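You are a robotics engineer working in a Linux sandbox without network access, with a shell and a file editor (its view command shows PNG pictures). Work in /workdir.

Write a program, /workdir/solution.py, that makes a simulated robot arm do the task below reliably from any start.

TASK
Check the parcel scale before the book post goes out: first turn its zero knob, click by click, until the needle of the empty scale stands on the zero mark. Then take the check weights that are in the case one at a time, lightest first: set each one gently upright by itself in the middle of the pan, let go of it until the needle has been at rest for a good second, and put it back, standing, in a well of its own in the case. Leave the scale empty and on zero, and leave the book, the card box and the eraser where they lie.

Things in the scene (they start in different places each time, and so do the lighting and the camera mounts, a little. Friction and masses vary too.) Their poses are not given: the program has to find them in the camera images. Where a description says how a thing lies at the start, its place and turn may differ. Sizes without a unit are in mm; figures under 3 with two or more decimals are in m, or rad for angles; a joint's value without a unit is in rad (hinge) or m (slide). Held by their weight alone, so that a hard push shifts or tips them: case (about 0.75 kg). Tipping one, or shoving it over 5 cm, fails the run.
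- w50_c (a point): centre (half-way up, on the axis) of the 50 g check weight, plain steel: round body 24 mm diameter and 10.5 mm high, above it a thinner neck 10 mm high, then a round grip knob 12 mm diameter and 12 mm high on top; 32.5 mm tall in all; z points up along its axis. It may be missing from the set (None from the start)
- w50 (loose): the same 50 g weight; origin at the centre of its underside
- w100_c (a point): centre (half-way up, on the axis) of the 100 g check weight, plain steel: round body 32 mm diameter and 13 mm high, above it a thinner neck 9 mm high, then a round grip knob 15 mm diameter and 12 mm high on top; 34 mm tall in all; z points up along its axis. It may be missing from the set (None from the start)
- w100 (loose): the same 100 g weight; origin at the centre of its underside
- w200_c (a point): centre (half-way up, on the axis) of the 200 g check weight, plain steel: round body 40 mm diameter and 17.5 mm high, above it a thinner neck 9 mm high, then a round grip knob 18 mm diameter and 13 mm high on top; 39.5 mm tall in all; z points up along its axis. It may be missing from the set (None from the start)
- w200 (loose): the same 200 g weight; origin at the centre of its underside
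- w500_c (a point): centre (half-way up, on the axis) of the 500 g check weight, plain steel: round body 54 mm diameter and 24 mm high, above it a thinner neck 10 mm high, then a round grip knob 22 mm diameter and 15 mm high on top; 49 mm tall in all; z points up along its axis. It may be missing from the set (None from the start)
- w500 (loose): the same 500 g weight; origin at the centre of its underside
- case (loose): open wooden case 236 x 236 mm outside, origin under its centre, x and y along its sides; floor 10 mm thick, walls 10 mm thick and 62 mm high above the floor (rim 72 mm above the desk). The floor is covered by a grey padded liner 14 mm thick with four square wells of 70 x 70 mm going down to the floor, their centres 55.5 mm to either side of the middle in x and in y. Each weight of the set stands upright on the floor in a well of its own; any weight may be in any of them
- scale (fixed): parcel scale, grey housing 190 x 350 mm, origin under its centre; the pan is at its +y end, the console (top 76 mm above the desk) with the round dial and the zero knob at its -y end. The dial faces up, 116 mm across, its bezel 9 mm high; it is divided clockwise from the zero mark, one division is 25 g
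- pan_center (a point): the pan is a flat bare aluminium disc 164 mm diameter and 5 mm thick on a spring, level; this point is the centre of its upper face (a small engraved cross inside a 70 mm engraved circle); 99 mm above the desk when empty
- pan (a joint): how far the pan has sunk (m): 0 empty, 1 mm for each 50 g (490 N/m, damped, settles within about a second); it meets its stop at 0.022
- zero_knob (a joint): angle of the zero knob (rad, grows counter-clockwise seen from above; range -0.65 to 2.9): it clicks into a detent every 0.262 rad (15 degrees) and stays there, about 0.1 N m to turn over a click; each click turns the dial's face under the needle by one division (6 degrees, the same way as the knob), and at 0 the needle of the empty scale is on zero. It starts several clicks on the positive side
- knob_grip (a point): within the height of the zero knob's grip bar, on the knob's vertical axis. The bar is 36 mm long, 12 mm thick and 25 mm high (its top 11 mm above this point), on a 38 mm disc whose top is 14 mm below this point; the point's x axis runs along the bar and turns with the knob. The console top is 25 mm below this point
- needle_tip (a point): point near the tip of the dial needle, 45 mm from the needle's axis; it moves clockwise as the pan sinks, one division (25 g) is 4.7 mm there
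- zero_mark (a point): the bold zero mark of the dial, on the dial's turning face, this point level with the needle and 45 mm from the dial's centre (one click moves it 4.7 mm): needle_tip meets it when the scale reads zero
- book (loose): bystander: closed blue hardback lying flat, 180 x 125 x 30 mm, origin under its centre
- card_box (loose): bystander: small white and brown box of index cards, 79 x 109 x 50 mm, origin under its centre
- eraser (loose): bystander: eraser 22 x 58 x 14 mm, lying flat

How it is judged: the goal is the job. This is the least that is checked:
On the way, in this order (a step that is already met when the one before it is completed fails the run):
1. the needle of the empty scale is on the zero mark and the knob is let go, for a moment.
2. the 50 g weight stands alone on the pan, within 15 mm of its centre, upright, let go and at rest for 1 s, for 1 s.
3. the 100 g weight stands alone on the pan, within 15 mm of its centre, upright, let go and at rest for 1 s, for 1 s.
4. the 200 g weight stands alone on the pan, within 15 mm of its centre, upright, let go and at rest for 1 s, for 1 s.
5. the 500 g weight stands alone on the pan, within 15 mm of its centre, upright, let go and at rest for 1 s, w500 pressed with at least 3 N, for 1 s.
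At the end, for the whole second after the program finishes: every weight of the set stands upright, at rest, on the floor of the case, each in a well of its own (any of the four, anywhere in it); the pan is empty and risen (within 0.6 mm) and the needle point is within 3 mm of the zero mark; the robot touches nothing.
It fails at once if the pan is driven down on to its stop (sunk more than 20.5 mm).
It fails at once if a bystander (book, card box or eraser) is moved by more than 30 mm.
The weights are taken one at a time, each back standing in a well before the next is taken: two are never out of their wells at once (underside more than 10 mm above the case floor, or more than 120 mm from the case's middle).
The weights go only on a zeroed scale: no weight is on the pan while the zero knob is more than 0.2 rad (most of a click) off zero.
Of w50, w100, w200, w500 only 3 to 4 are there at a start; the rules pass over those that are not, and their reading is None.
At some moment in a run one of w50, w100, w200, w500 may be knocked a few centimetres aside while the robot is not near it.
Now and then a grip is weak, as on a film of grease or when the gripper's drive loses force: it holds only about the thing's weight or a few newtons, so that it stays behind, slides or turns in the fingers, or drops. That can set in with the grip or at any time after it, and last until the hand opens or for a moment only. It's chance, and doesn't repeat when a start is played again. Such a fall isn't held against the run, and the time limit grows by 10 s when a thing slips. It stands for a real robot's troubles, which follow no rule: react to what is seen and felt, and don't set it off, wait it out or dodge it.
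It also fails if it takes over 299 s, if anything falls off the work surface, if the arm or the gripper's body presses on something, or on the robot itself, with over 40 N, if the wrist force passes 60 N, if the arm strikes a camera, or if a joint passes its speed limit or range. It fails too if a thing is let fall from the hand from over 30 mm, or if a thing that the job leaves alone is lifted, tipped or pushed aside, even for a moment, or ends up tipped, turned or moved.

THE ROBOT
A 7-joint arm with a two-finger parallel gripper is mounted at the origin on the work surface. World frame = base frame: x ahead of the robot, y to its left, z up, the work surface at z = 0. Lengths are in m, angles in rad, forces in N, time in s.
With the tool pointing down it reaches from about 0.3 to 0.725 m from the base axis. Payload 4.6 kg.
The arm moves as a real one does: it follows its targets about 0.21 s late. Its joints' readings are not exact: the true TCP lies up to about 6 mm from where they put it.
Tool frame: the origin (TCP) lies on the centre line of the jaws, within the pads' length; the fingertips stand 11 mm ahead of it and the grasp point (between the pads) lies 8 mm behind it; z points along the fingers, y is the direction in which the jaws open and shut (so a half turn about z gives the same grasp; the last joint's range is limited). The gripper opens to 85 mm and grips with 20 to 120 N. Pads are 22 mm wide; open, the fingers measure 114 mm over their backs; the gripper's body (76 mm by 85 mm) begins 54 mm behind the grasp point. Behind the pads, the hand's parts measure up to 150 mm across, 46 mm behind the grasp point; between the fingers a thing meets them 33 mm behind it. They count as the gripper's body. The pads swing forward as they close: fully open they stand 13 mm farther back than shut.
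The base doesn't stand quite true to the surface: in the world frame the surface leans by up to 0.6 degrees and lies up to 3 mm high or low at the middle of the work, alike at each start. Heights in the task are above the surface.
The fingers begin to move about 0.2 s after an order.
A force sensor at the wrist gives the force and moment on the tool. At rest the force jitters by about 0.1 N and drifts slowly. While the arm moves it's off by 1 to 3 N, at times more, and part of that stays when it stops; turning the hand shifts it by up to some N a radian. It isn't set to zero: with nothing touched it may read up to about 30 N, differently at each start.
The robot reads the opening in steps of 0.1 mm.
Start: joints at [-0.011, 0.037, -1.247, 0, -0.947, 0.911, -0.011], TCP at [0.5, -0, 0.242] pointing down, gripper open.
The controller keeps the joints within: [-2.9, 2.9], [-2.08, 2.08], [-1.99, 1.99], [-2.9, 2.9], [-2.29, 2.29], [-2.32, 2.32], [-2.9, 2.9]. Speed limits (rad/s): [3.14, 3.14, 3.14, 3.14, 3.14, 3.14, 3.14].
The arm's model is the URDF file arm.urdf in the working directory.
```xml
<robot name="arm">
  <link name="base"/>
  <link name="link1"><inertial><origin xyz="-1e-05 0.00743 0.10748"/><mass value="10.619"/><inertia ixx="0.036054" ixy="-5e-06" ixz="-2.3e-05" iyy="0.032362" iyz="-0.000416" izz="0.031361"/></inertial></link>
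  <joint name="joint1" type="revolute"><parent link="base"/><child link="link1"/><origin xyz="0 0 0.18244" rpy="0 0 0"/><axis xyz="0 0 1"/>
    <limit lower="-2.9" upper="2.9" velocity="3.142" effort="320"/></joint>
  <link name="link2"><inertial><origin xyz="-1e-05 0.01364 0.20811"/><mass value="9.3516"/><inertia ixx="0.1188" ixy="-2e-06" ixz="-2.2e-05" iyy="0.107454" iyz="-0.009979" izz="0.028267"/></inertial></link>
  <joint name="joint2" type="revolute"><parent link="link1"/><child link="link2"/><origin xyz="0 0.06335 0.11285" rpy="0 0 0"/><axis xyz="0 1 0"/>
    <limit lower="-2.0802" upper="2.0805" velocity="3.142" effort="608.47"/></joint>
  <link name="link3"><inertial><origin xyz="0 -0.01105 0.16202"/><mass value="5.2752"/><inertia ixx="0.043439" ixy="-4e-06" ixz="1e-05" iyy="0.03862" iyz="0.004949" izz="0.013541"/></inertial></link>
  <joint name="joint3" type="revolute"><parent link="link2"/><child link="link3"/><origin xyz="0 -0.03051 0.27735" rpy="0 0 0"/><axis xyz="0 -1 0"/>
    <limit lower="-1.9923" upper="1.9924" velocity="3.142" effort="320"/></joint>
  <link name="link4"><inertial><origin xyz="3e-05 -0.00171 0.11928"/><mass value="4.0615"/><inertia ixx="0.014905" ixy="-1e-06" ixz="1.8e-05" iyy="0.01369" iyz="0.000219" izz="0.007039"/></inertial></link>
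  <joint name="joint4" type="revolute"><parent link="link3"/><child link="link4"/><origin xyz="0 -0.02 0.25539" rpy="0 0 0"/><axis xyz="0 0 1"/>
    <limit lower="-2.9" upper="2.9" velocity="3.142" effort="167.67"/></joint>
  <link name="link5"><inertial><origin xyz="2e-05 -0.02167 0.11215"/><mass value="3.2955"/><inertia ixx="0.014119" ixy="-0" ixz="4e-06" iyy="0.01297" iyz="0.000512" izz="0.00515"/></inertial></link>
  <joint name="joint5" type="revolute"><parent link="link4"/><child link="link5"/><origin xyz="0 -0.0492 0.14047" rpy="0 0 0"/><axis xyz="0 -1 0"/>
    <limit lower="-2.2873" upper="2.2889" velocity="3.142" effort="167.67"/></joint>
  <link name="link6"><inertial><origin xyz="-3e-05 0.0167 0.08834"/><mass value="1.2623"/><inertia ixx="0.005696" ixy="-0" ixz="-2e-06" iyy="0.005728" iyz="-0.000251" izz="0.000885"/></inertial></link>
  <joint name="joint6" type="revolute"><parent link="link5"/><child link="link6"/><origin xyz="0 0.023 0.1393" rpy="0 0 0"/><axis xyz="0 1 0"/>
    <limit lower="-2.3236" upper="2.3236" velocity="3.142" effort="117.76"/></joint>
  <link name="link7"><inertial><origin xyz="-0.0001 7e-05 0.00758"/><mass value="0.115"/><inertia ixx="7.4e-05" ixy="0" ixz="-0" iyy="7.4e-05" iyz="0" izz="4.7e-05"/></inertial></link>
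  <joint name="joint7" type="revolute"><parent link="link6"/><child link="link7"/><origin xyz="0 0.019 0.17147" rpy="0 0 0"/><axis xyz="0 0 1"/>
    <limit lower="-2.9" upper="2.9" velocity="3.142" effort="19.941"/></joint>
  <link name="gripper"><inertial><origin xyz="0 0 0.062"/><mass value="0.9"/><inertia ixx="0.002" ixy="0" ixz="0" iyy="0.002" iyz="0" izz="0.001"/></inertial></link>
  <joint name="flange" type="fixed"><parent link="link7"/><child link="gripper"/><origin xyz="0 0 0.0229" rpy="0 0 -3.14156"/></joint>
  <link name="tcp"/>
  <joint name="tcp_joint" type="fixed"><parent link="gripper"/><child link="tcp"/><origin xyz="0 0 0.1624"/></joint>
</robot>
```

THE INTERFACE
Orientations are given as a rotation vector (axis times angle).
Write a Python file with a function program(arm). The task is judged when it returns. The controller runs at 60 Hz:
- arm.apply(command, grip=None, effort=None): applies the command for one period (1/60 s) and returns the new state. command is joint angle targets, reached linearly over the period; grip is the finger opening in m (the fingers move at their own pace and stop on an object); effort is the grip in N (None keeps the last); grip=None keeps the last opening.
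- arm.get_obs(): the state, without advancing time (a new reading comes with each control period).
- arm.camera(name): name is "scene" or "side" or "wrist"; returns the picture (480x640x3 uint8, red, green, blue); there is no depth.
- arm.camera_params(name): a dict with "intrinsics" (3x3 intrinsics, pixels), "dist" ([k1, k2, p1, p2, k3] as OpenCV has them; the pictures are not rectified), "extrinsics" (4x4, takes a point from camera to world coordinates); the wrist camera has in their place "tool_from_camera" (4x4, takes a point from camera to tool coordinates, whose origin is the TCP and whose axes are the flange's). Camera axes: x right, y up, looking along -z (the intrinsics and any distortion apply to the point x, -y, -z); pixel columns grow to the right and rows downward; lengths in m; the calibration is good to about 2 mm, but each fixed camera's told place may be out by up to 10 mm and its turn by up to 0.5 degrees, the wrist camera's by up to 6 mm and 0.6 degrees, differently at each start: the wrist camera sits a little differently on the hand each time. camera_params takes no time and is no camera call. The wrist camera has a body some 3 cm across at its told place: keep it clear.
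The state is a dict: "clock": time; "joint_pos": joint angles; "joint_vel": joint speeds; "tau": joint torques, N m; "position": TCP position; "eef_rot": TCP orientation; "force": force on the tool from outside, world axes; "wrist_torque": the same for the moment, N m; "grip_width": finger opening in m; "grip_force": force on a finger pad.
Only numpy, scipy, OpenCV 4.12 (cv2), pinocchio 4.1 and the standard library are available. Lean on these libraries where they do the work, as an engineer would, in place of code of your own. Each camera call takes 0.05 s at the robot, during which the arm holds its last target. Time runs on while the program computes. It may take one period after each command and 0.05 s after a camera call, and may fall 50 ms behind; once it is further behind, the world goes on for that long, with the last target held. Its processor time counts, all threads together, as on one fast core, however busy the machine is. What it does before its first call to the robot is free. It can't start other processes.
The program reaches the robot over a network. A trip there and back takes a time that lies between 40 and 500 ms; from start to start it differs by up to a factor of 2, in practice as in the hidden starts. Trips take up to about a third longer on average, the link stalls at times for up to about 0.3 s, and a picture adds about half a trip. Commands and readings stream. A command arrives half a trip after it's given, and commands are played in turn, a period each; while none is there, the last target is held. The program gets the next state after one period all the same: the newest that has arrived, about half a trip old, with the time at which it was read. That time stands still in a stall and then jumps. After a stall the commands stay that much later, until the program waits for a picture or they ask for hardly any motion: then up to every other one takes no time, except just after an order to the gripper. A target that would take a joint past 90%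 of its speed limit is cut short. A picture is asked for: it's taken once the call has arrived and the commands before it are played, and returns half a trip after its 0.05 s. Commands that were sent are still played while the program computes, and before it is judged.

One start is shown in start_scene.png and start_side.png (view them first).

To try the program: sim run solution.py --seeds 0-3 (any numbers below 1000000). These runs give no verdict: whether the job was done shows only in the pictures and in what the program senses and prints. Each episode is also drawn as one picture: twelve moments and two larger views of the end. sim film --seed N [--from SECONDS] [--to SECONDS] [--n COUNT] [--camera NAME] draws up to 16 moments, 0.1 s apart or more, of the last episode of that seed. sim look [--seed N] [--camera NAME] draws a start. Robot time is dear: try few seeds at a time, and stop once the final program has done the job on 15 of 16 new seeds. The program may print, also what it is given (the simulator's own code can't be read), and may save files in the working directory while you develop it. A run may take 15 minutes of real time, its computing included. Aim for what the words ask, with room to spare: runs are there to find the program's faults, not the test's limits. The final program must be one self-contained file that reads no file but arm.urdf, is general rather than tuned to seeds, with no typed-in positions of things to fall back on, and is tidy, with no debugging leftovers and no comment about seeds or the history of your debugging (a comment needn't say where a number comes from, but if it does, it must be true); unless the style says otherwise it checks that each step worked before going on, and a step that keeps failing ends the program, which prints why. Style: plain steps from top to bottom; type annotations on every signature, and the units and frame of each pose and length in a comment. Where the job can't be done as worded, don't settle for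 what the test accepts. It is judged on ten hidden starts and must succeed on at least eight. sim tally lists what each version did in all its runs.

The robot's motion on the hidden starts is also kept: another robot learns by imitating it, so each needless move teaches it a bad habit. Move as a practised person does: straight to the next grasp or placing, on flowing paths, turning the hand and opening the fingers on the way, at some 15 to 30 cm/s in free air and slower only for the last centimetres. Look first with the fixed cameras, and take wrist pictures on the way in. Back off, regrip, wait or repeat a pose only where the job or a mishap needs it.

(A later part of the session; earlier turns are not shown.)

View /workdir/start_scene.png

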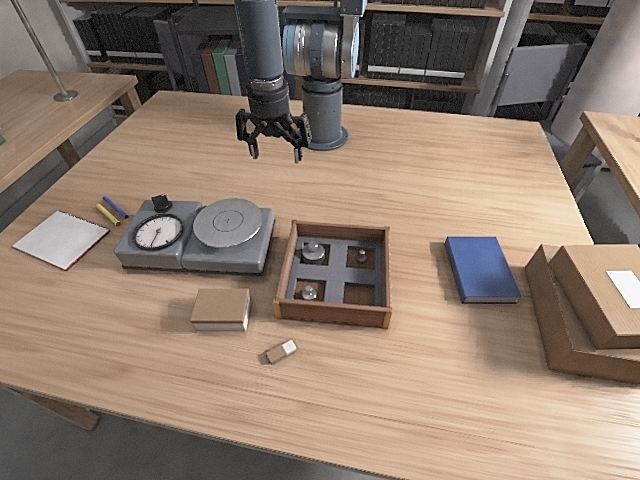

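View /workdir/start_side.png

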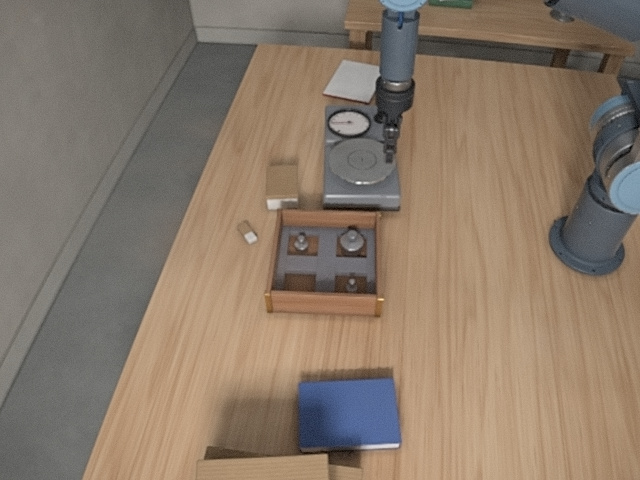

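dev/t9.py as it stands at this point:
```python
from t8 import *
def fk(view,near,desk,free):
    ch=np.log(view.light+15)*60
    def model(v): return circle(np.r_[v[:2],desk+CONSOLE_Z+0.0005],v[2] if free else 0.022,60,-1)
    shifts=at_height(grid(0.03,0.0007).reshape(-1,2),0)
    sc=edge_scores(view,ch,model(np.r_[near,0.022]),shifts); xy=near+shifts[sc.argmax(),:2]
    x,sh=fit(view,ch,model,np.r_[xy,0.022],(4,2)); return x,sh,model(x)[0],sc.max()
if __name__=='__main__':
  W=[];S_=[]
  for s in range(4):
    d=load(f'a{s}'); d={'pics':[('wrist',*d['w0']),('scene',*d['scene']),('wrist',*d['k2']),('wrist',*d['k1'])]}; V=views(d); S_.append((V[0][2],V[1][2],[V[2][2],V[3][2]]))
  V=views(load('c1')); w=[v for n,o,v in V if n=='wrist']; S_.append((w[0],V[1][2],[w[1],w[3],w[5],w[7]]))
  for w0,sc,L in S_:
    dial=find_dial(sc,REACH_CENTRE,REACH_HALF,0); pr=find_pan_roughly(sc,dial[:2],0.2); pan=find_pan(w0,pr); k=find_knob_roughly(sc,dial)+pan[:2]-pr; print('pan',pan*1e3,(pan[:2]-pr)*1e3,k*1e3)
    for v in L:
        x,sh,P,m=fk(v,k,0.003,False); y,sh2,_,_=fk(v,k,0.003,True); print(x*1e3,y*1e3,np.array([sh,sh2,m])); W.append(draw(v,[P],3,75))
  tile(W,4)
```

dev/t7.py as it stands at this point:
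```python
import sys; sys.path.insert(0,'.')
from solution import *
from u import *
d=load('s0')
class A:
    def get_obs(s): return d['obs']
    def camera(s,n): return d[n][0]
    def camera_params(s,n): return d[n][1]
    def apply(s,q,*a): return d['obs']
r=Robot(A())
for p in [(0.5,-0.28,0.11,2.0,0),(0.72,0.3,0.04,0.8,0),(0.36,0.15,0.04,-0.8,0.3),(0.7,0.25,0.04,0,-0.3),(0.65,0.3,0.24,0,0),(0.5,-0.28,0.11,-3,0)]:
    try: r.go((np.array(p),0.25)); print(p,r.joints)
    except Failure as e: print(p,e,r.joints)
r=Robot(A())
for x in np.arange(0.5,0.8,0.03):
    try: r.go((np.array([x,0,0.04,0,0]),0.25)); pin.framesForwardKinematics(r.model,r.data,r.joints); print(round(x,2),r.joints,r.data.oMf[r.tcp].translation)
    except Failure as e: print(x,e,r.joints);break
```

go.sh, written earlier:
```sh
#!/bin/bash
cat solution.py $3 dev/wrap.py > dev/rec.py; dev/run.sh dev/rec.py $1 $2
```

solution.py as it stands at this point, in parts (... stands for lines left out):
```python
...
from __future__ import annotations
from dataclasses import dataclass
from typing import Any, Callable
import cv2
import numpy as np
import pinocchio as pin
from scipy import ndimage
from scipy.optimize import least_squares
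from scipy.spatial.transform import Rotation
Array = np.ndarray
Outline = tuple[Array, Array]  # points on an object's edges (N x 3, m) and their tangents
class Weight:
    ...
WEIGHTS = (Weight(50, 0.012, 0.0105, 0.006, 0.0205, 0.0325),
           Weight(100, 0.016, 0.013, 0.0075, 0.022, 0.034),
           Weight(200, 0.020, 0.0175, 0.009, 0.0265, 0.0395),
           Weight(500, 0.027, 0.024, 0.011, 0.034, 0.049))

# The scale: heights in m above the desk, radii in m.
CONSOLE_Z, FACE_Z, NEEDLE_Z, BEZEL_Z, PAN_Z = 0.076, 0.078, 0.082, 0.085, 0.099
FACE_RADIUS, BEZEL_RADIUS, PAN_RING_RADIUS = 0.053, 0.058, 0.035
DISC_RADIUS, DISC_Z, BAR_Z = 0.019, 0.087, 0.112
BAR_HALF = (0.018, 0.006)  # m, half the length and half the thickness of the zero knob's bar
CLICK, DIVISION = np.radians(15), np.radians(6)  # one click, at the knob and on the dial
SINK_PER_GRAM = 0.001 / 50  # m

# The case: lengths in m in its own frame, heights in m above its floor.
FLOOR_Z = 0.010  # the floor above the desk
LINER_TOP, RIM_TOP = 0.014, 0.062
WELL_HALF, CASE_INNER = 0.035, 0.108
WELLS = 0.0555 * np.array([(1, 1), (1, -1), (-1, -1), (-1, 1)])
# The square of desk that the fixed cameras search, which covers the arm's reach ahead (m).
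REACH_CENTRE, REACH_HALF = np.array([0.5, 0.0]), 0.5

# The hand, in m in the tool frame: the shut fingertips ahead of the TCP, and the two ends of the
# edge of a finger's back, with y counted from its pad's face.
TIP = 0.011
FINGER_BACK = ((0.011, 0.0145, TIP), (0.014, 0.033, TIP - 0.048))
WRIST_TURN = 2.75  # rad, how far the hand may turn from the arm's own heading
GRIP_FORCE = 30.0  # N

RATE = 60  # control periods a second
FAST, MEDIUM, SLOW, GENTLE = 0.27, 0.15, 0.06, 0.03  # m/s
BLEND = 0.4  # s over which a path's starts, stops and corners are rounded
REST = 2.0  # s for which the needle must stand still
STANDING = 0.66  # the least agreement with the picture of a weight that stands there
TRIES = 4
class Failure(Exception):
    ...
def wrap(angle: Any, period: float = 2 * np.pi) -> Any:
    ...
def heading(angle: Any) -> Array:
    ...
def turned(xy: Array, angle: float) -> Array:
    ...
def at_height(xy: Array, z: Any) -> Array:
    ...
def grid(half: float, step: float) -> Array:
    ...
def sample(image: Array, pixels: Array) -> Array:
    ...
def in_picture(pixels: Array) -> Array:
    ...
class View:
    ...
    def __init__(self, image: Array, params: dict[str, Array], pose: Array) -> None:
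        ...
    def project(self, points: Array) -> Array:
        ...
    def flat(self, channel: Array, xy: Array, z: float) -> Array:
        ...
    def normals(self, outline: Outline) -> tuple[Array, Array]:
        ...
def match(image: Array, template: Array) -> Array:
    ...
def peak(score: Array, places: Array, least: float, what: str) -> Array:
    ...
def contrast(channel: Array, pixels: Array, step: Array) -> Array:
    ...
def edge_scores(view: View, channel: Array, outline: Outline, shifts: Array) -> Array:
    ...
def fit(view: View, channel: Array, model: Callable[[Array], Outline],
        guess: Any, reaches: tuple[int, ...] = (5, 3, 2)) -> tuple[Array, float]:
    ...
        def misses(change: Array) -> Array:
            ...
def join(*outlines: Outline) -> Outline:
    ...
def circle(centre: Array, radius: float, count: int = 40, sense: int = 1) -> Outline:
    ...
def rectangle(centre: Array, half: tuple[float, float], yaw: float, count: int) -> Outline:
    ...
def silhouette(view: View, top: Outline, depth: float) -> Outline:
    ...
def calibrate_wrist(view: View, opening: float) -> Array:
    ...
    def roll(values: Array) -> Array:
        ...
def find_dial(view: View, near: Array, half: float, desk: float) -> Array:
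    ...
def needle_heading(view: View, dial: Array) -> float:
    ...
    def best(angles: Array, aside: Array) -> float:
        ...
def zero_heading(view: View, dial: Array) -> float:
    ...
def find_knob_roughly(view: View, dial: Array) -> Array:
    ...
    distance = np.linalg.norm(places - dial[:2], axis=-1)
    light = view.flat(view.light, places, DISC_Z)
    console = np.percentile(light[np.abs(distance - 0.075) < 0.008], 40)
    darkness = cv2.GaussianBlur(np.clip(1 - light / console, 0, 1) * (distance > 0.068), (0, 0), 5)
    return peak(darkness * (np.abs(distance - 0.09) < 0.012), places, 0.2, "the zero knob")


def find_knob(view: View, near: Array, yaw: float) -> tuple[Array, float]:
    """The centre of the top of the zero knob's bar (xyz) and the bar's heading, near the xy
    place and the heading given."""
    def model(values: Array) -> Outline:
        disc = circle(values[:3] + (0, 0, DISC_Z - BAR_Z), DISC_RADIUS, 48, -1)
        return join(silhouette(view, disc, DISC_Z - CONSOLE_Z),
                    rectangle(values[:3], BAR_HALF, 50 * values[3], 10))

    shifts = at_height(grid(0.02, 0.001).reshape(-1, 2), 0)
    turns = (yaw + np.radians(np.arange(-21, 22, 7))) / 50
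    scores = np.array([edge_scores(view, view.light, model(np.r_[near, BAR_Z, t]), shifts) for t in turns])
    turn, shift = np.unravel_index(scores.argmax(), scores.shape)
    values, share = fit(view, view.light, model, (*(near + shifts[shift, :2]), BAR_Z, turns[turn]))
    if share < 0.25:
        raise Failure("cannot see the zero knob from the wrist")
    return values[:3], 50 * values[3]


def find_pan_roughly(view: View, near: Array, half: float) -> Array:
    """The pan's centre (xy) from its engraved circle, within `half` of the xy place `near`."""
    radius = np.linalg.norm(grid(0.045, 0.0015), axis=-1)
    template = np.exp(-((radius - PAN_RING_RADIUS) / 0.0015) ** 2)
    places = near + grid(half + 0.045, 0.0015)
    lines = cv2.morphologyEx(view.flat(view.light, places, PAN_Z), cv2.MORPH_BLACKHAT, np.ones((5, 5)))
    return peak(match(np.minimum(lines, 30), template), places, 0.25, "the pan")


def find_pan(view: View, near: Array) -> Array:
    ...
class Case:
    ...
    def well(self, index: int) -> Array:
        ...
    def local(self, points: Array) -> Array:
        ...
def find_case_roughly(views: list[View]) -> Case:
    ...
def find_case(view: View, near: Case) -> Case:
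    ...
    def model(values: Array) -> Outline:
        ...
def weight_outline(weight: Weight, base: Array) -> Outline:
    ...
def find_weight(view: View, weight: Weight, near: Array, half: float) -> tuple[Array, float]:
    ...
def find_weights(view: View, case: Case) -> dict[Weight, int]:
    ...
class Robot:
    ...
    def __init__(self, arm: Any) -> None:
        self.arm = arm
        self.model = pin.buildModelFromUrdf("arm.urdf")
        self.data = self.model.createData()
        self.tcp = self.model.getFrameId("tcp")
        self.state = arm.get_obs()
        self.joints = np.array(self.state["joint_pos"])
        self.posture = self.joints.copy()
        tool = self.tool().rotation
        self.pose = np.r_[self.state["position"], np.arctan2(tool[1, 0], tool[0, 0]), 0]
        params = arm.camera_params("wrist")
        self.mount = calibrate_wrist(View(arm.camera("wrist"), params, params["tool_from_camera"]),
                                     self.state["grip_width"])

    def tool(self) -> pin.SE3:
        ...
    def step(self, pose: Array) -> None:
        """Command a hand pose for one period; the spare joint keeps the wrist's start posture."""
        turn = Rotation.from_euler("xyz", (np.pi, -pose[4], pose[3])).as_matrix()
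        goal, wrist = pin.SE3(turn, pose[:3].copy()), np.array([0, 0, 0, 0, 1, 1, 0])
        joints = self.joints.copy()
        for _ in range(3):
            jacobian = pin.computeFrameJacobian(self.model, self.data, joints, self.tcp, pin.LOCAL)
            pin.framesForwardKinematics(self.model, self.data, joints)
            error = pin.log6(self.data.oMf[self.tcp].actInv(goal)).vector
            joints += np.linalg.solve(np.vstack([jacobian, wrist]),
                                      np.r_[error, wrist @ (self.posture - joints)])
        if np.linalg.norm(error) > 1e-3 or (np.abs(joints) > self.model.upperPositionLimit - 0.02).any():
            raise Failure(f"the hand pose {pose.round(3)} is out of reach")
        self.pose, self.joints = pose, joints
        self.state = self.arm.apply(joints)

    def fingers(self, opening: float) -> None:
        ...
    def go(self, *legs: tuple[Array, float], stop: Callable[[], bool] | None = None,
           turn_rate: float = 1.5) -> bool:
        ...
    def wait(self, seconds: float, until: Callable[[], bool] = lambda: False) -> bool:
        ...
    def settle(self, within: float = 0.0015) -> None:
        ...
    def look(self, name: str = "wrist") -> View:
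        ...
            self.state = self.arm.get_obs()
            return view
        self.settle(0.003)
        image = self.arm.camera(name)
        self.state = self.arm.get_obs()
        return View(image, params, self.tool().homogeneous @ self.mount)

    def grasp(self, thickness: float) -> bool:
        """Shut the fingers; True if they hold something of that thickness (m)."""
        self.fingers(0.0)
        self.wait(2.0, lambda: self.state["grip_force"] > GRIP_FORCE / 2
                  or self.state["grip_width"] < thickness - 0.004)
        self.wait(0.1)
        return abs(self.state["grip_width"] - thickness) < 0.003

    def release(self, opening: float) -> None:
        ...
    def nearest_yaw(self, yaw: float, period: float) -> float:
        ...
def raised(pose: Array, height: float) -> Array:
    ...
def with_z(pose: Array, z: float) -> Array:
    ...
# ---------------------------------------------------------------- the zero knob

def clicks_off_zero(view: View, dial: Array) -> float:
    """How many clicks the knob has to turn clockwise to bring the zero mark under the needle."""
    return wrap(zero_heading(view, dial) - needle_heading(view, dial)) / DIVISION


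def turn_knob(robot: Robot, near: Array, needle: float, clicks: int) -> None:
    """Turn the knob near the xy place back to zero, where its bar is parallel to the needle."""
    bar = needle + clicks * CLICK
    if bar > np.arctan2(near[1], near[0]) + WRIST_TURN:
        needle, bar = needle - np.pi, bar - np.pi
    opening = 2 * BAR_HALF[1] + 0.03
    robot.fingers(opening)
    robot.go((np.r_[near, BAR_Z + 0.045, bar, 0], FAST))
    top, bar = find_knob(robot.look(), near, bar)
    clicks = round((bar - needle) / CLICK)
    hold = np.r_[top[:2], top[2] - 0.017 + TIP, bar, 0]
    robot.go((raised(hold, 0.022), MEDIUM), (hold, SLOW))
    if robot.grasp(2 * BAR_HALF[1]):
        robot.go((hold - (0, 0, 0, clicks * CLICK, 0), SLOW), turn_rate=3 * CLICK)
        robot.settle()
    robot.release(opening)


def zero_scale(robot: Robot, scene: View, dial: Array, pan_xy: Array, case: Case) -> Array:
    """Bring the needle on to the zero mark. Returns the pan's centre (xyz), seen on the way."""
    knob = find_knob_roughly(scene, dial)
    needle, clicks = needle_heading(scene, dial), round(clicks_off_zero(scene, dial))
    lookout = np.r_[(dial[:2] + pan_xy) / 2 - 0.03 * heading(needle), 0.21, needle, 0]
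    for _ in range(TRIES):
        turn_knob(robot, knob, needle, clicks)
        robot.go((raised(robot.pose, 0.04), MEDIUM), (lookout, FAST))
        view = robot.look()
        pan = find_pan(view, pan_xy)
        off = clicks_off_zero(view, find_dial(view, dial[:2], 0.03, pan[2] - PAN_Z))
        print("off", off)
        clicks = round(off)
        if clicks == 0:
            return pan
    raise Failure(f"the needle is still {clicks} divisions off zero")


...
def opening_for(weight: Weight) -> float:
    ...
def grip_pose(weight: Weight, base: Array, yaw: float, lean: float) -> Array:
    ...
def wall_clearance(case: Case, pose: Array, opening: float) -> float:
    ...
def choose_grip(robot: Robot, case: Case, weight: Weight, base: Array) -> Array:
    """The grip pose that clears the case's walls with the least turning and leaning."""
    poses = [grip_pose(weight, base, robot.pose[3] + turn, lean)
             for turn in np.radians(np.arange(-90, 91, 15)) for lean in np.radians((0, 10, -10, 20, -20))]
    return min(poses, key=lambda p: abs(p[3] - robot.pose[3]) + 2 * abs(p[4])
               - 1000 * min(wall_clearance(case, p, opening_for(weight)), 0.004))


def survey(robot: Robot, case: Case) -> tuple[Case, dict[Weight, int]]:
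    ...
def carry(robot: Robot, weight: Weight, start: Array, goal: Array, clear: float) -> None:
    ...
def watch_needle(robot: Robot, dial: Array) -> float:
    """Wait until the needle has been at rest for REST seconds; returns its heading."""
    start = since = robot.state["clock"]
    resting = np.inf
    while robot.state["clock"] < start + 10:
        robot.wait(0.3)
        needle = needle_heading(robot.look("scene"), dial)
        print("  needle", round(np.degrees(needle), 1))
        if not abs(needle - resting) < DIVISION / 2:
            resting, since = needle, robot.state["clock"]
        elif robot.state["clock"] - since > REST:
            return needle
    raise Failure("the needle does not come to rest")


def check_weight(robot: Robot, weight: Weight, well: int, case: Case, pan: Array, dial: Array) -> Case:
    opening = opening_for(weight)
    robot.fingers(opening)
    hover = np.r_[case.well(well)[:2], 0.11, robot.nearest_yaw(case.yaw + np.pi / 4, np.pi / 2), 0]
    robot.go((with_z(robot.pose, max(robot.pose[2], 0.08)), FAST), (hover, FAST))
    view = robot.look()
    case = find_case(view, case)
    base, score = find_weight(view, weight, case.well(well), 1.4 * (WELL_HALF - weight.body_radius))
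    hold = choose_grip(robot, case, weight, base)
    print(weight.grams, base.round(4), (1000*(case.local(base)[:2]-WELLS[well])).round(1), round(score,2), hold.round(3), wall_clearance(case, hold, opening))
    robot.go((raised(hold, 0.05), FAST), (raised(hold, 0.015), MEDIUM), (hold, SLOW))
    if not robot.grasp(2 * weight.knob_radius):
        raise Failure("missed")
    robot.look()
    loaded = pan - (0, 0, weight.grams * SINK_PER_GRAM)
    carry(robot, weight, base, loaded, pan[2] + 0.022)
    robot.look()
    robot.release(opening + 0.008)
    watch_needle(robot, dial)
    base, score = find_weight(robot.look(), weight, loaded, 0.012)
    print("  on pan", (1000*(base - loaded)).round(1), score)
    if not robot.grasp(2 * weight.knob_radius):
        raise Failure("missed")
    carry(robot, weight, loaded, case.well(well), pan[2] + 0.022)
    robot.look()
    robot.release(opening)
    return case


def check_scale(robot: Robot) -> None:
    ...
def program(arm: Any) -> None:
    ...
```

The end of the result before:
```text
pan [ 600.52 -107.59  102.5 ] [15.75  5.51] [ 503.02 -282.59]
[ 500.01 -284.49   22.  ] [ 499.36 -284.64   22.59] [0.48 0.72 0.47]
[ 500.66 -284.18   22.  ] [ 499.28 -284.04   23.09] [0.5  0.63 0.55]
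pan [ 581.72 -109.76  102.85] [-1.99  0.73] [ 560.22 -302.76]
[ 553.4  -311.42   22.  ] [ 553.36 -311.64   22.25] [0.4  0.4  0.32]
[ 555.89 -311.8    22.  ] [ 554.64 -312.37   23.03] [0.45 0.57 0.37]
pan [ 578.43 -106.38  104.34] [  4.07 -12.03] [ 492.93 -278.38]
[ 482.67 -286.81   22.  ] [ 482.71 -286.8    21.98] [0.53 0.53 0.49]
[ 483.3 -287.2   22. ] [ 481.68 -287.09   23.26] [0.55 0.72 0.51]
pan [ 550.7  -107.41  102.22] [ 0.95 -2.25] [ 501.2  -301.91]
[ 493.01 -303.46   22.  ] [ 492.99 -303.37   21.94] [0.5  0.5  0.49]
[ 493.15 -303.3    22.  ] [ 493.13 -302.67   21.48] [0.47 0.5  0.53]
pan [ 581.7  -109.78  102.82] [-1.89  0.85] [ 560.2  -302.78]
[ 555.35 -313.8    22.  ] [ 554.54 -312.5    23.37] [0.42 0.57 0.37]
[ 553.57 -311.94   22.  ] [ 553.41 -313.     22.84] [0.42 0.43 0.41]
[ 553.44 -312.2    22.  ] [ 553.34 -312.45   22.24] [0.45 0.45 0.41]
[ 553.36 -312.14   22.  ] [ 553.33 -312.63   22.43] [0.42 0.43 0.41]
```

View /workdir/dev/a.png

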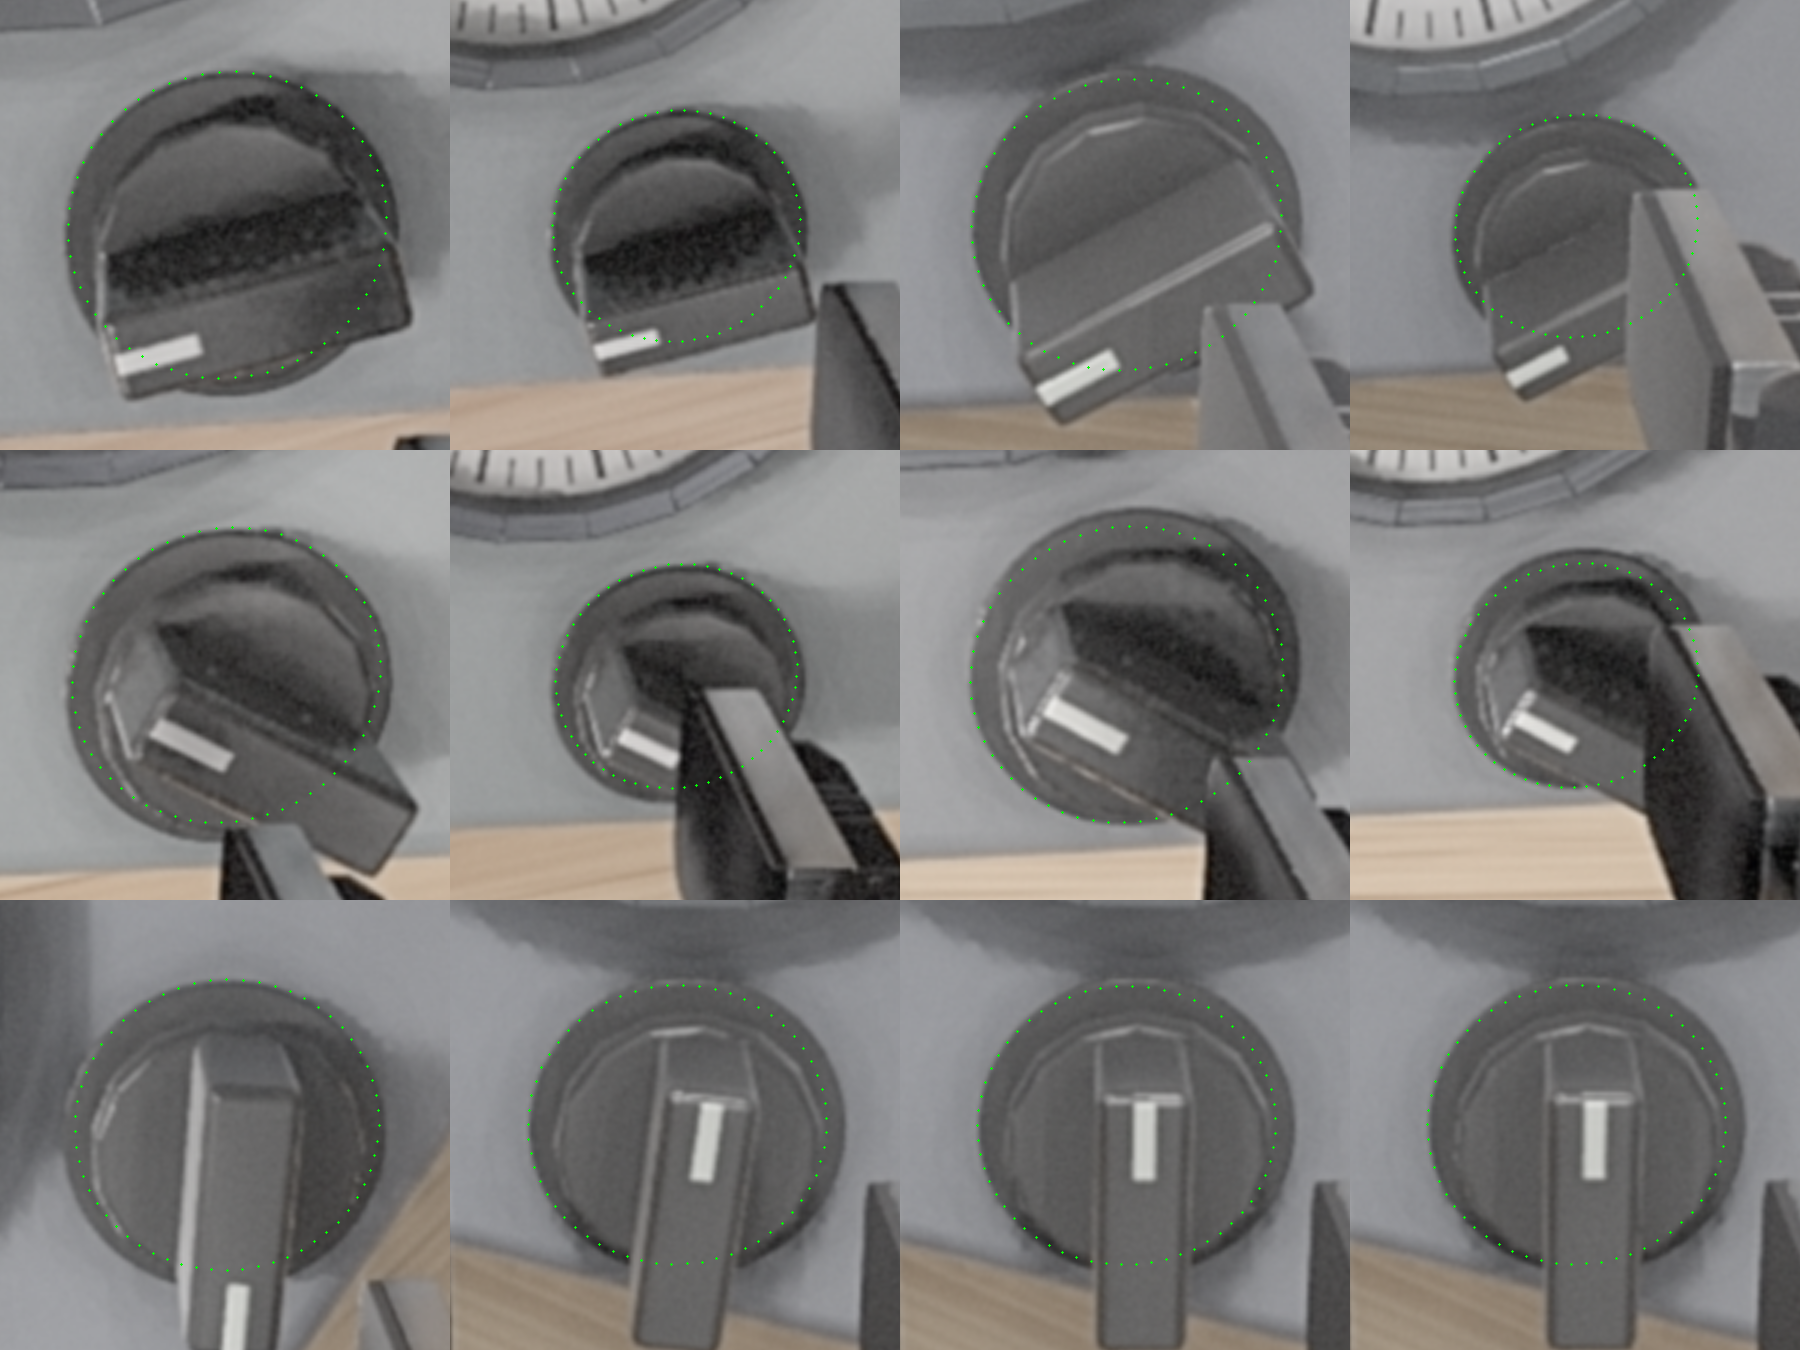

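```bash
cd /workdir; sed -i 's/0\.022/0.0233/g' dev/t9.py; python3 dev/t9.py
```

```text
pan [ 600.52 -107.59  102.5 ] [15.75  5.51] [ 503.02 -282.59]
[ 498.43 -284.64   23.3 ] [ 498.46 -284.68   23.27] [0.82 0.82 0.8 ]
[ 499.01 -284.04   23.3 ] [ 499.06 -284.04   23.28] [0.75 0.73 0.72]
pan [ 581.72 -109.76  102.85] [-1.99  0.73] [ 560.22 -302.76]
[ 553.82 -312.84   23.3 ] [ 553.76 -312.86   23.37] [0.58 0.6  0.51]
[ 554.38 -312.5    23.3 ] [ 554.5  -312.38   23.17] [0.55 0.55 0.44]
pan [ 578.43 -106.38  104.34] [  4.07 -12.03] [ 492.93 -278.38]
[ 481.02 -286.79   23.3 ] [ 481.   -286.82   23.39] [0.8 0.8 0.8]
[ 481.58 -287.14   23.3 ] [ 481.56 -287.17   23.29] [0.78 0.8  0.8 ]
pan [ 550.7  -107.41  102.22] [ 0.95 -2.25] [ 501.2  -301.91]
[ 494.11 -304.5    23.3 ] [ 494.1  -304.51   23.38] [0.83 0.82 0.82]
[ 494.47 -304.14   23.3 ] [ 494.39 -304.33   23.39] [0.7  0.72 0.68]
pan [ 581.7  -109.78  102.82] [-1.89  0.85] [ 560.2  -302.78]
[ 554.52 -312.43   23.3 ] [ 554.51 -312.31   23.47] [0.8  0.8  0.72]
[ 553.87 -313.53   23.3 ] [ 553.91 -313.51   23.42] [0.75 0.77 0.72]
[ 553.88 -313.63   23.3 ] [ 553.93 -313.66   23.45] [0.75 0.78 0.74]
[ 553.82 -313.66   23.3 ] [ 553.91 -313.63   23.47] [0.72 0.8  0.73]
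```

```bash
cd /workdir; python3 - <<'E'
s=open('solution.py').read()
a=s.index('def find_knob(view');b=s.index('def find_pan_roughly')
s=s[:a]+'''def find_knob(view: View, near: Array) -> Array:
    """The point of the console (xyz) on the zero knob's axis, from the dark collar around it."""
    shade = 60 * np.log(view.light + 15)
    guess, shifts = np.r_[near, CONSOLE_Z], at_height(grid(0.035, 0.001).reshape(-1, 2), 0)
    guess += shifts[edge_scores(view, shade, circle(guess, COLLAR_RADIUS, 48, -1), shifts).argmax()]
    centre, share = fit(view, shade, lambda v: circle(v, COLLAR_RADIUS, 90, -1), guess, (6, 4, 2))
    print("knob", centre.round(4), round(share, 2))
    if share < 0.4 or abs(centre[2] - CONSOLE_Z) > 0.012:
        raise Failure("cannot see the zero knob from the wrist")
    return centre


'''+s[b:]
s=s.replace("DISC_RADIUS, DISC_Z, BAR_Z = 0.019, 0.087, 0.112","COLLAR_RADIUS, DISC_Z, BAR_Z = 0.0234, 0.087, 0.112")
s=s.replace("BAR_HALF = (0.018, 0.006)  # m, half the length and half the thickness of the zero knob's bar","BAR_THICKNESS = 0.012  # m, the zero knob's grip bar")
a=s.index('def turn_knob');b=s.index('def zero_scale')
s=s[:a]+'''def turn_knob(robot: Robot, near: Array, zero: float, clicks: float) -> None:
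    """Turn the knob near the xy place clockwise by `clicks`, until its bar has the heading `zero`."""
    if zero + clicks * CLICK > np.arctan2(near[1], near[0]) + WRIST_TURN:
        zero -= np.pi
    bar, opening = zero + clicks * CLICK, BAR_THICKNESS + 0.033
    robot.fingers(opening)
    robot.go((np.r_[near, BAR_Z + 0.055, bar, 0], FAST))
    knob = find_knob(robot.look(), near)
    hold = np.r_[knob[:2], knob[2] - CONSOLE_Z + BAR_Z - 0.017 + TIP, bar, 0]
    robot.go((raised(hold, 0.03), MEDIUM), (raised(hold, 0.012), MEDIUM), (hold, SLOW))
    strained = robot.force_passes(35)
    if robot.grasp(BAR_THICKNESS):
        robot.go((np.r_[hold[:3], zero, 0], SLOW), stop=strained, turn_rate=3 * CLICK)
        robot.wait(0.15)
    robot.release(opening)


'''+s[b:]
s=s.replace("        clicks = round(off)\n        if clicks == 0:","        clicks = off\n        if abs(clicks) < 0.45:")
s=s.replace('''    def grasp(self''','''    def force_passes(self, limit: float) -> Callable[[], bool]:
        """A test of whether the force on the tool has changed by `limit` (N) since now."""
        before = np.array(self.state["force"])
        return lambda: bool(np.linalg.norm(self.state["force"] - before) > limit)

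    def grasp(self''')
s=s.replace('''period; the spare joint keeps the wrist's start posture."""''','''period. The spare joint keeps the wrist's posture, but
        straightens it for a long reach."""''')
s=s.replace("self.posture = self.joints.copy()","self.wrist_bend = self.joints[4] + self.joints[5]")
s=s.replace("        joints = self.joints.copy()\n        for _ in range(3):","        bend = self.wrist_bend + 35 * max(np.linalg.norm(pose[:2]) - 0.6, 0) ** 2\n        joints = self.joints.copy()\n        for _ in range(3):")
s=s.replace("wrist @ (self.posture - joints)","bend - wrist @ joints")
s=s.replace("""        if np.linalg.norm(error) > 1e-3 or (np.abs(joints) > self.model.upperPositionLimit - 0.02).any():
""","""        if (np.abs(joints - self.joints).max() * RATE > 2.7
                or (np.abs(joints) > self.model.upperPositionLimit - 0.015).any()):
""").replace("WRIST_TURN = 2.75","WRIST_TURN = 2.82")
s=s.replace("""             for turn in np.radians(np.arange(-90, 91, 15)) for lean in np.radians((0, 10, -10, 20, -20))]""","""             for turn in np.radians(np.arange(-180, 181, 15)) for lean in np.radians((0, 10, -10, 20, -20))
             if abs(robot.pose[3] + turn) < 1.9]""")
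s=s.replace('''        print("  needle", round(np.degrees(needle), 1))\n''','')
s=s.replace("    watch_needle(robot, dial)\n","    print('  needle', np.degrees(watch_needle(robot, dial)).round(1))\n")
open('solution.py','w').write(s)
E
python3 dev/t7.py; dev/go.sh 2-7 c
```

```text
(0.5, -0.28, 0.11, 2.0, 0) [-0.52  0.29 -1.26  0.   -0.81  0.77 -2.52]
(0.72, 0.3, 0.04, 0.8, 0) [ 0.39  1.11 -0.44 -0.   -0.25  1.35 -0.41]
(0.36, 0.15, 0.04, -0.8, 0.3) the hand pose [ 0.44  0.18  0.04 -0.46  0.24] is out of reach [ 0.57 -0.2  -1.97 -0.21 -0.64  0.61  1.06]
(0.7, 0.25, 0.04, 0, -0.3) the hand pose [ 0.62  0.23  0.04 -0.13 -0.14] is out of reach [ 0.31  0.86 -0.68  0.06 -0.82  0.91  0.45]
(0.65, 0.3, 0.24, 0, 0) the hand pose [ 0.65  0.3   0.23 -0.   -0.  ] is out of reach [ 0.42  1.07  0.04  0.   -0.85  1.27  0.43]
(0.5, -0.28, 0.11, -3, 0) [-0.52  0.29 -1.26  0.   -0.81  0.77  2.48]
0.5 [-0.01  0.08 -1.66 -0.   -0.72  0.68 -0.01] [ 0.5  -0.    0.04]
0.53 [-0.01  0.18 -1.55 -0.   -0.72  0.69 -0.01] [0.53 0.   0.04]
0.56 [-0.01  0.29 -1.43 -0.   -0.73  0.69 -0.01] [ 0.56 -0.    0.04]
0.59 [-0.01  0.4  -1.3  -0.   -0.74  0.71 -0.01] [ 0.59 -0.    0.04]
0.62 [-0.01  0.5  -1.16 -0.   -0.75  0.73 -0.01] [0.62 0.   0.04]
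0.65 [-0.01  0.6  -1.04 -0.   -0.73  0.78 -0.01] [ 0.65 -0.    0.04]
0.68 [-0.01  0.7  -0.91 -0.   -0.67  0.86 -0.01] [ 0.68 -0.    0.04]
0.71 [-0.01  0.8  -0.8  -0.   -0.58  0.96 -0.01] [0.71 0.   0.04]
0.74 [-0.01  0.91 -0.67 -0.   -0.45  1.1  -0.01] [ 0.74 -0.    0.04]
0.77 [-0.01  1.05 -0.51 -0.   -0.3   1.28 -0.01] [ 0.77 -0.    0.04]
0.8 [-0.01  1.29 -0.2  -0.   -0.15  1.51 -0.01] [ 0.8  -0.    0.04]
seed 2: ran (73.83 s, 0.89 s of it while the program computed)
  peaks (forces smoothed over 0.04 s; joint_speed as a share of its limit): {'wrist_N': 37.81, 'joint_speed': 0.49}
  printed:
    knob [ 0.4824 -0.2878  0.08  ] 0.9
    off 2.082861311127007
    knob [ 0.4817 -0.2877  0.0799] 0.88
    off 0.37104683932206173
    [ 0.57800097 -0.1075037   0.10169577]
    {200: 0, 100: 1, 500: 2, 50: 3}
    50 [0.5518 0.2708 0.0116] [-1.3  1.9] 0.89 [0.552 0.271 0.041 0.518 0.   ] 0.007612204755481304
      needle -22.9
      on pan [-0.3 -1.   0. ] 0.44771766662597656
    100 [0.6358 0.1306 0.0118] [5.  2.4] 0.84 [0.636 0.131 0.043 0.513 0.   ] 0.004673640899575939
      needle -34.5
      on pan [-0.3 -0.1  0. ] 0.49449971318244934
    200 [0.6572 0.2388 0.0108] [-2.2  0.1] 0.8 [0.657 0.239 0.046 0.514 0.   ] 0.008478425699879753
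      needle -59.1
      on pan [-1.5  0.1  0. ] 0.4956190884113312
    500 [0.5149 0.1737 0.0116] [-7.4  8.6] 0.66 [0.515 0.174 0.055 0.254 0.   ] 0.009272727272727266
      needle -130.3
      on pan [-1.4 -0.8  0. ] 0.5635209679603577
    {200: 0, 100: 1, 500: 2, 50: 3}
seed 3: ran (76.11 s, 0.92 s of it while the program computed)
  peaks (forces smoothed over 0.04 s; joint_speed as a share of its limit): {'wrist_N': 37.27, 'joint_speed': 0.47}
  printed:
    knob [ 0.4946 -0.3068  0.0784] 0.89
    off 2.0242756951887397
    knob [ 0.494  -0.3059  0.0785] 0.88
    off 0.2651901369838238
    [ 0.55101031 -0.10875231  0.10232919]
    {500: 0, 100: 1, 50: 2, 200: 3}
    50 [0.4312 0.2489 0.0107] [-5.7  4.8] 0.78 [0.431 0.249 0.04  0.578 0.   ] 0.00449999999999999
      needle -9.6
      on pan [ 0.7 -0.1  0. ] 0.47681689262390137
    100 [0.5427 0.2221 0.0112] [-3.   1.5] 0.76 [0.543 0.222 0.042 0.578 0.   ] 0.009833625844609954
      needle -21.3
      on pan [2.6 2.1 0. ] 0.4102506935596466
    200 [0.454  0.3568 0.0117] [-0.5 -0.2] 0.74 [0.454 0.357 0.047 0.577 0.   ] 0.008132824379857687
      needle -46.0
      on pan [ 0.7 -0.2  0. ] 0.47453173995018005
    500 [0.559  0.3453 0.0103] [-7.3  8.3] 0.84 [0.559 0.345 0.053 0.869 0.   ] 0.009190236486977258
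      needle -118.7
      on pan [ 0.2 -1.   0. ] 0.4762277603149414
    {500: 0, 100: 1, 50: 2, 200: 3}
seed 4: ran (69.74 s, 1.07 s of it while the program computed)
  peaks (forces smoothed over 0.04 s; joint_speed as a share of its limit): {'wrist_N': 38.16, 'joint_speed': 0.56}
  printed:
    knob [ 0.5188 -0.2775  0.0779] 0.9
    off 2.9412921804413252
    knob [ 0.5178 -0.2766  0.078 ] 0.91
    off 0.4974383973907656
    knob [ 0.5174 -0.2758  0.0779] 0.9
    off 0.262011010829005
    [ 0.61593939 -0.09658072  0.10282099]
    {50: 0, 200: 1, 100: 3}
    50 [0.6223 0.3464 0.0103] [2.3 5.2] 0.97 [0.622 0.346 0.04  0.587 0.   ] 0.004500000000000004
      needle -23.4
      on pan [ 0.  -0.6  0. ] 0.43870970606803894
    100 [0.5128 0.3647 0.0115] [3.5 1.6] 0.91 [0.513 0.365 0.043 0.584 0.   ] 0.006678179815624259
      needle -33.6
      on pan [0.5 0.  0. ] 0.49487975239753723
    200 [0.6029 0.2303 0.0115] [ 5.5 -0.2] 0.77 [0.603 0.23  0.047 0.585 0.   ] 0.00449541085743251
      needle -58.4
      on pan [-2.1  0.1  0. ] 0.49393829703330994
    {50: 0, 200: 1, 100: 3}
seed 5: ran (35.0 s, 0.57 s of it while the program computed)
  peaks (forces smoothed over 0.04 s; joint_speed as a share of its limit): {'wrist_N': 38.49, 'joint_speed': 0.55}
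  printed:
    knob [ 0.5161 -0.2658  0.0773] 0.87
    off 3.0821939529847033
    knob [ 0.5154 -0.2653  0.0771] 0.89
    off 1.1420588822050024
    knob [ 0.515  -0.265   0.0775] 0.84
    off 0.3066957837609099
    [ 0.58191815 -0.07132614  0.10174895]
    {50: 0, 200: 1, 100: 2, 500: 3}
    50 [0.577  0.3376 0.0093] [-5.6  2.5] 0.83 [0.577 0.338 0.039 0.604 0.   ] 0.006898567563004378
      needle -12.4
      on pan [-11.4  -3.2   0. ] 0.22830037772655487
    Stopped: slipped
seed 6: ran (60.87 s, 0.84 s of it while the program computed)
  peaks (forces smoothed over 0.04 s; joint_speed as a share of its limit): {'wrist_N': 36.36, 'joint_speed': 0.47}
  printed:
    knob [ 0.5097 -0.2948  0.0798] 0.86
    off 2.057895373519554
    knob [ 0.509  -0.2944  0.0794] 0.83
    off 0.20323333471230215
    [ 0.583447   -0.10342713  0.10270538]
    {200: 0, 50: 1, 500: 3}
    50 [0.5014 0.1058 0.0107] [-6. -4.] 0.8 [0.501 0.106 0.04  0.679 0.   ] 0.005364037820448826
      needle -15.0
      on pan [ 0.9 -0.1  0. ] 0.4441816210746765
    200 [0.5135 0.2234 0.01  ] [-5.3  2.3] 0.85 [0.513 0.223 0.046 0.679 0.   ] 0.00629873898705179
      needle -50.7
      on pan [-1.1  0.   0. ] 0.435105562210083
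    500 [0.4027 0.2393 0.0102] [-5.4  6.9] 0.7 [0.403 0.239 0.053 0.68  0.   ] 0.004469345350752126
      needle -123.5
      on pan [0.2 0.  0. ] 0.4670739769935608
    {200: 0, 50: 1, 500: 3}
seed 7: ran (65.03 s, 0.82 s of it while the program computed)
  peaks (forces smoothed over 0.04 s; joint_speed as a share of its limit): {'wrist_N': 38.76, 'joint_speed': 0.56}
  printed:
    knob [ 0.4869 -0.3008  0.0792] 0.84
    off 3.045252937584588
    knob [ 0.4864 -0.3003  0.0789] 0.87
    off 2.0553424885109637
    knob [ 0.4861 -0.3002  0.079 ] 0.89
    off 0.11182738729152901
    [ 0.56350404 -0.1105186   0.10172121]
    {100: 1, 200: 2, 500: 3}
    100 [0.6054 0.167  0.0104] [2.2 1.2] 0.79 [0.605 0.167 0.041 0.656 0.   ] 0.006000000000000005
      needle -27.9
      on pan [ 0.8 -0.1  0. ] 0.5516013503074646
    200 [0.4738 0.1686 0.0114] [-15.7 -14.1] 0.73 [ 0.474  0.169  0.047  0.653 -0.349] 0.002013733865082583
      needle -52.7
      on pan [0.7 0.9 0. ] 0.5202534198760986
    500 [0.5072 0.2899 0.0117] [ 1.1 -2.6] 0.66 [0.507 0.29  0.055 0.652 0.   ] 0.009626827298978752
      needle -125.3
      on pan [-3.1 -1.3  0. ] 0.5111549496650696
    {100: 1, 200: 2, 500: 3}
seed 2 drawn, picture: /workdir/pics/film_35_2.png
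seed 3 drawn, picture: /workdir/pics/film_35_3.png
seed 4 drawn, picture: /workdir/pics/film_35_4.png
seed 5 drawn, picture: /workdir/pics/film_35_5.png
seed 6 drawn, picture: /workdir/pics/film_35_6.png
seed 7 drawn, picture: /workdir/pics/film_35_7.png
6 run
```

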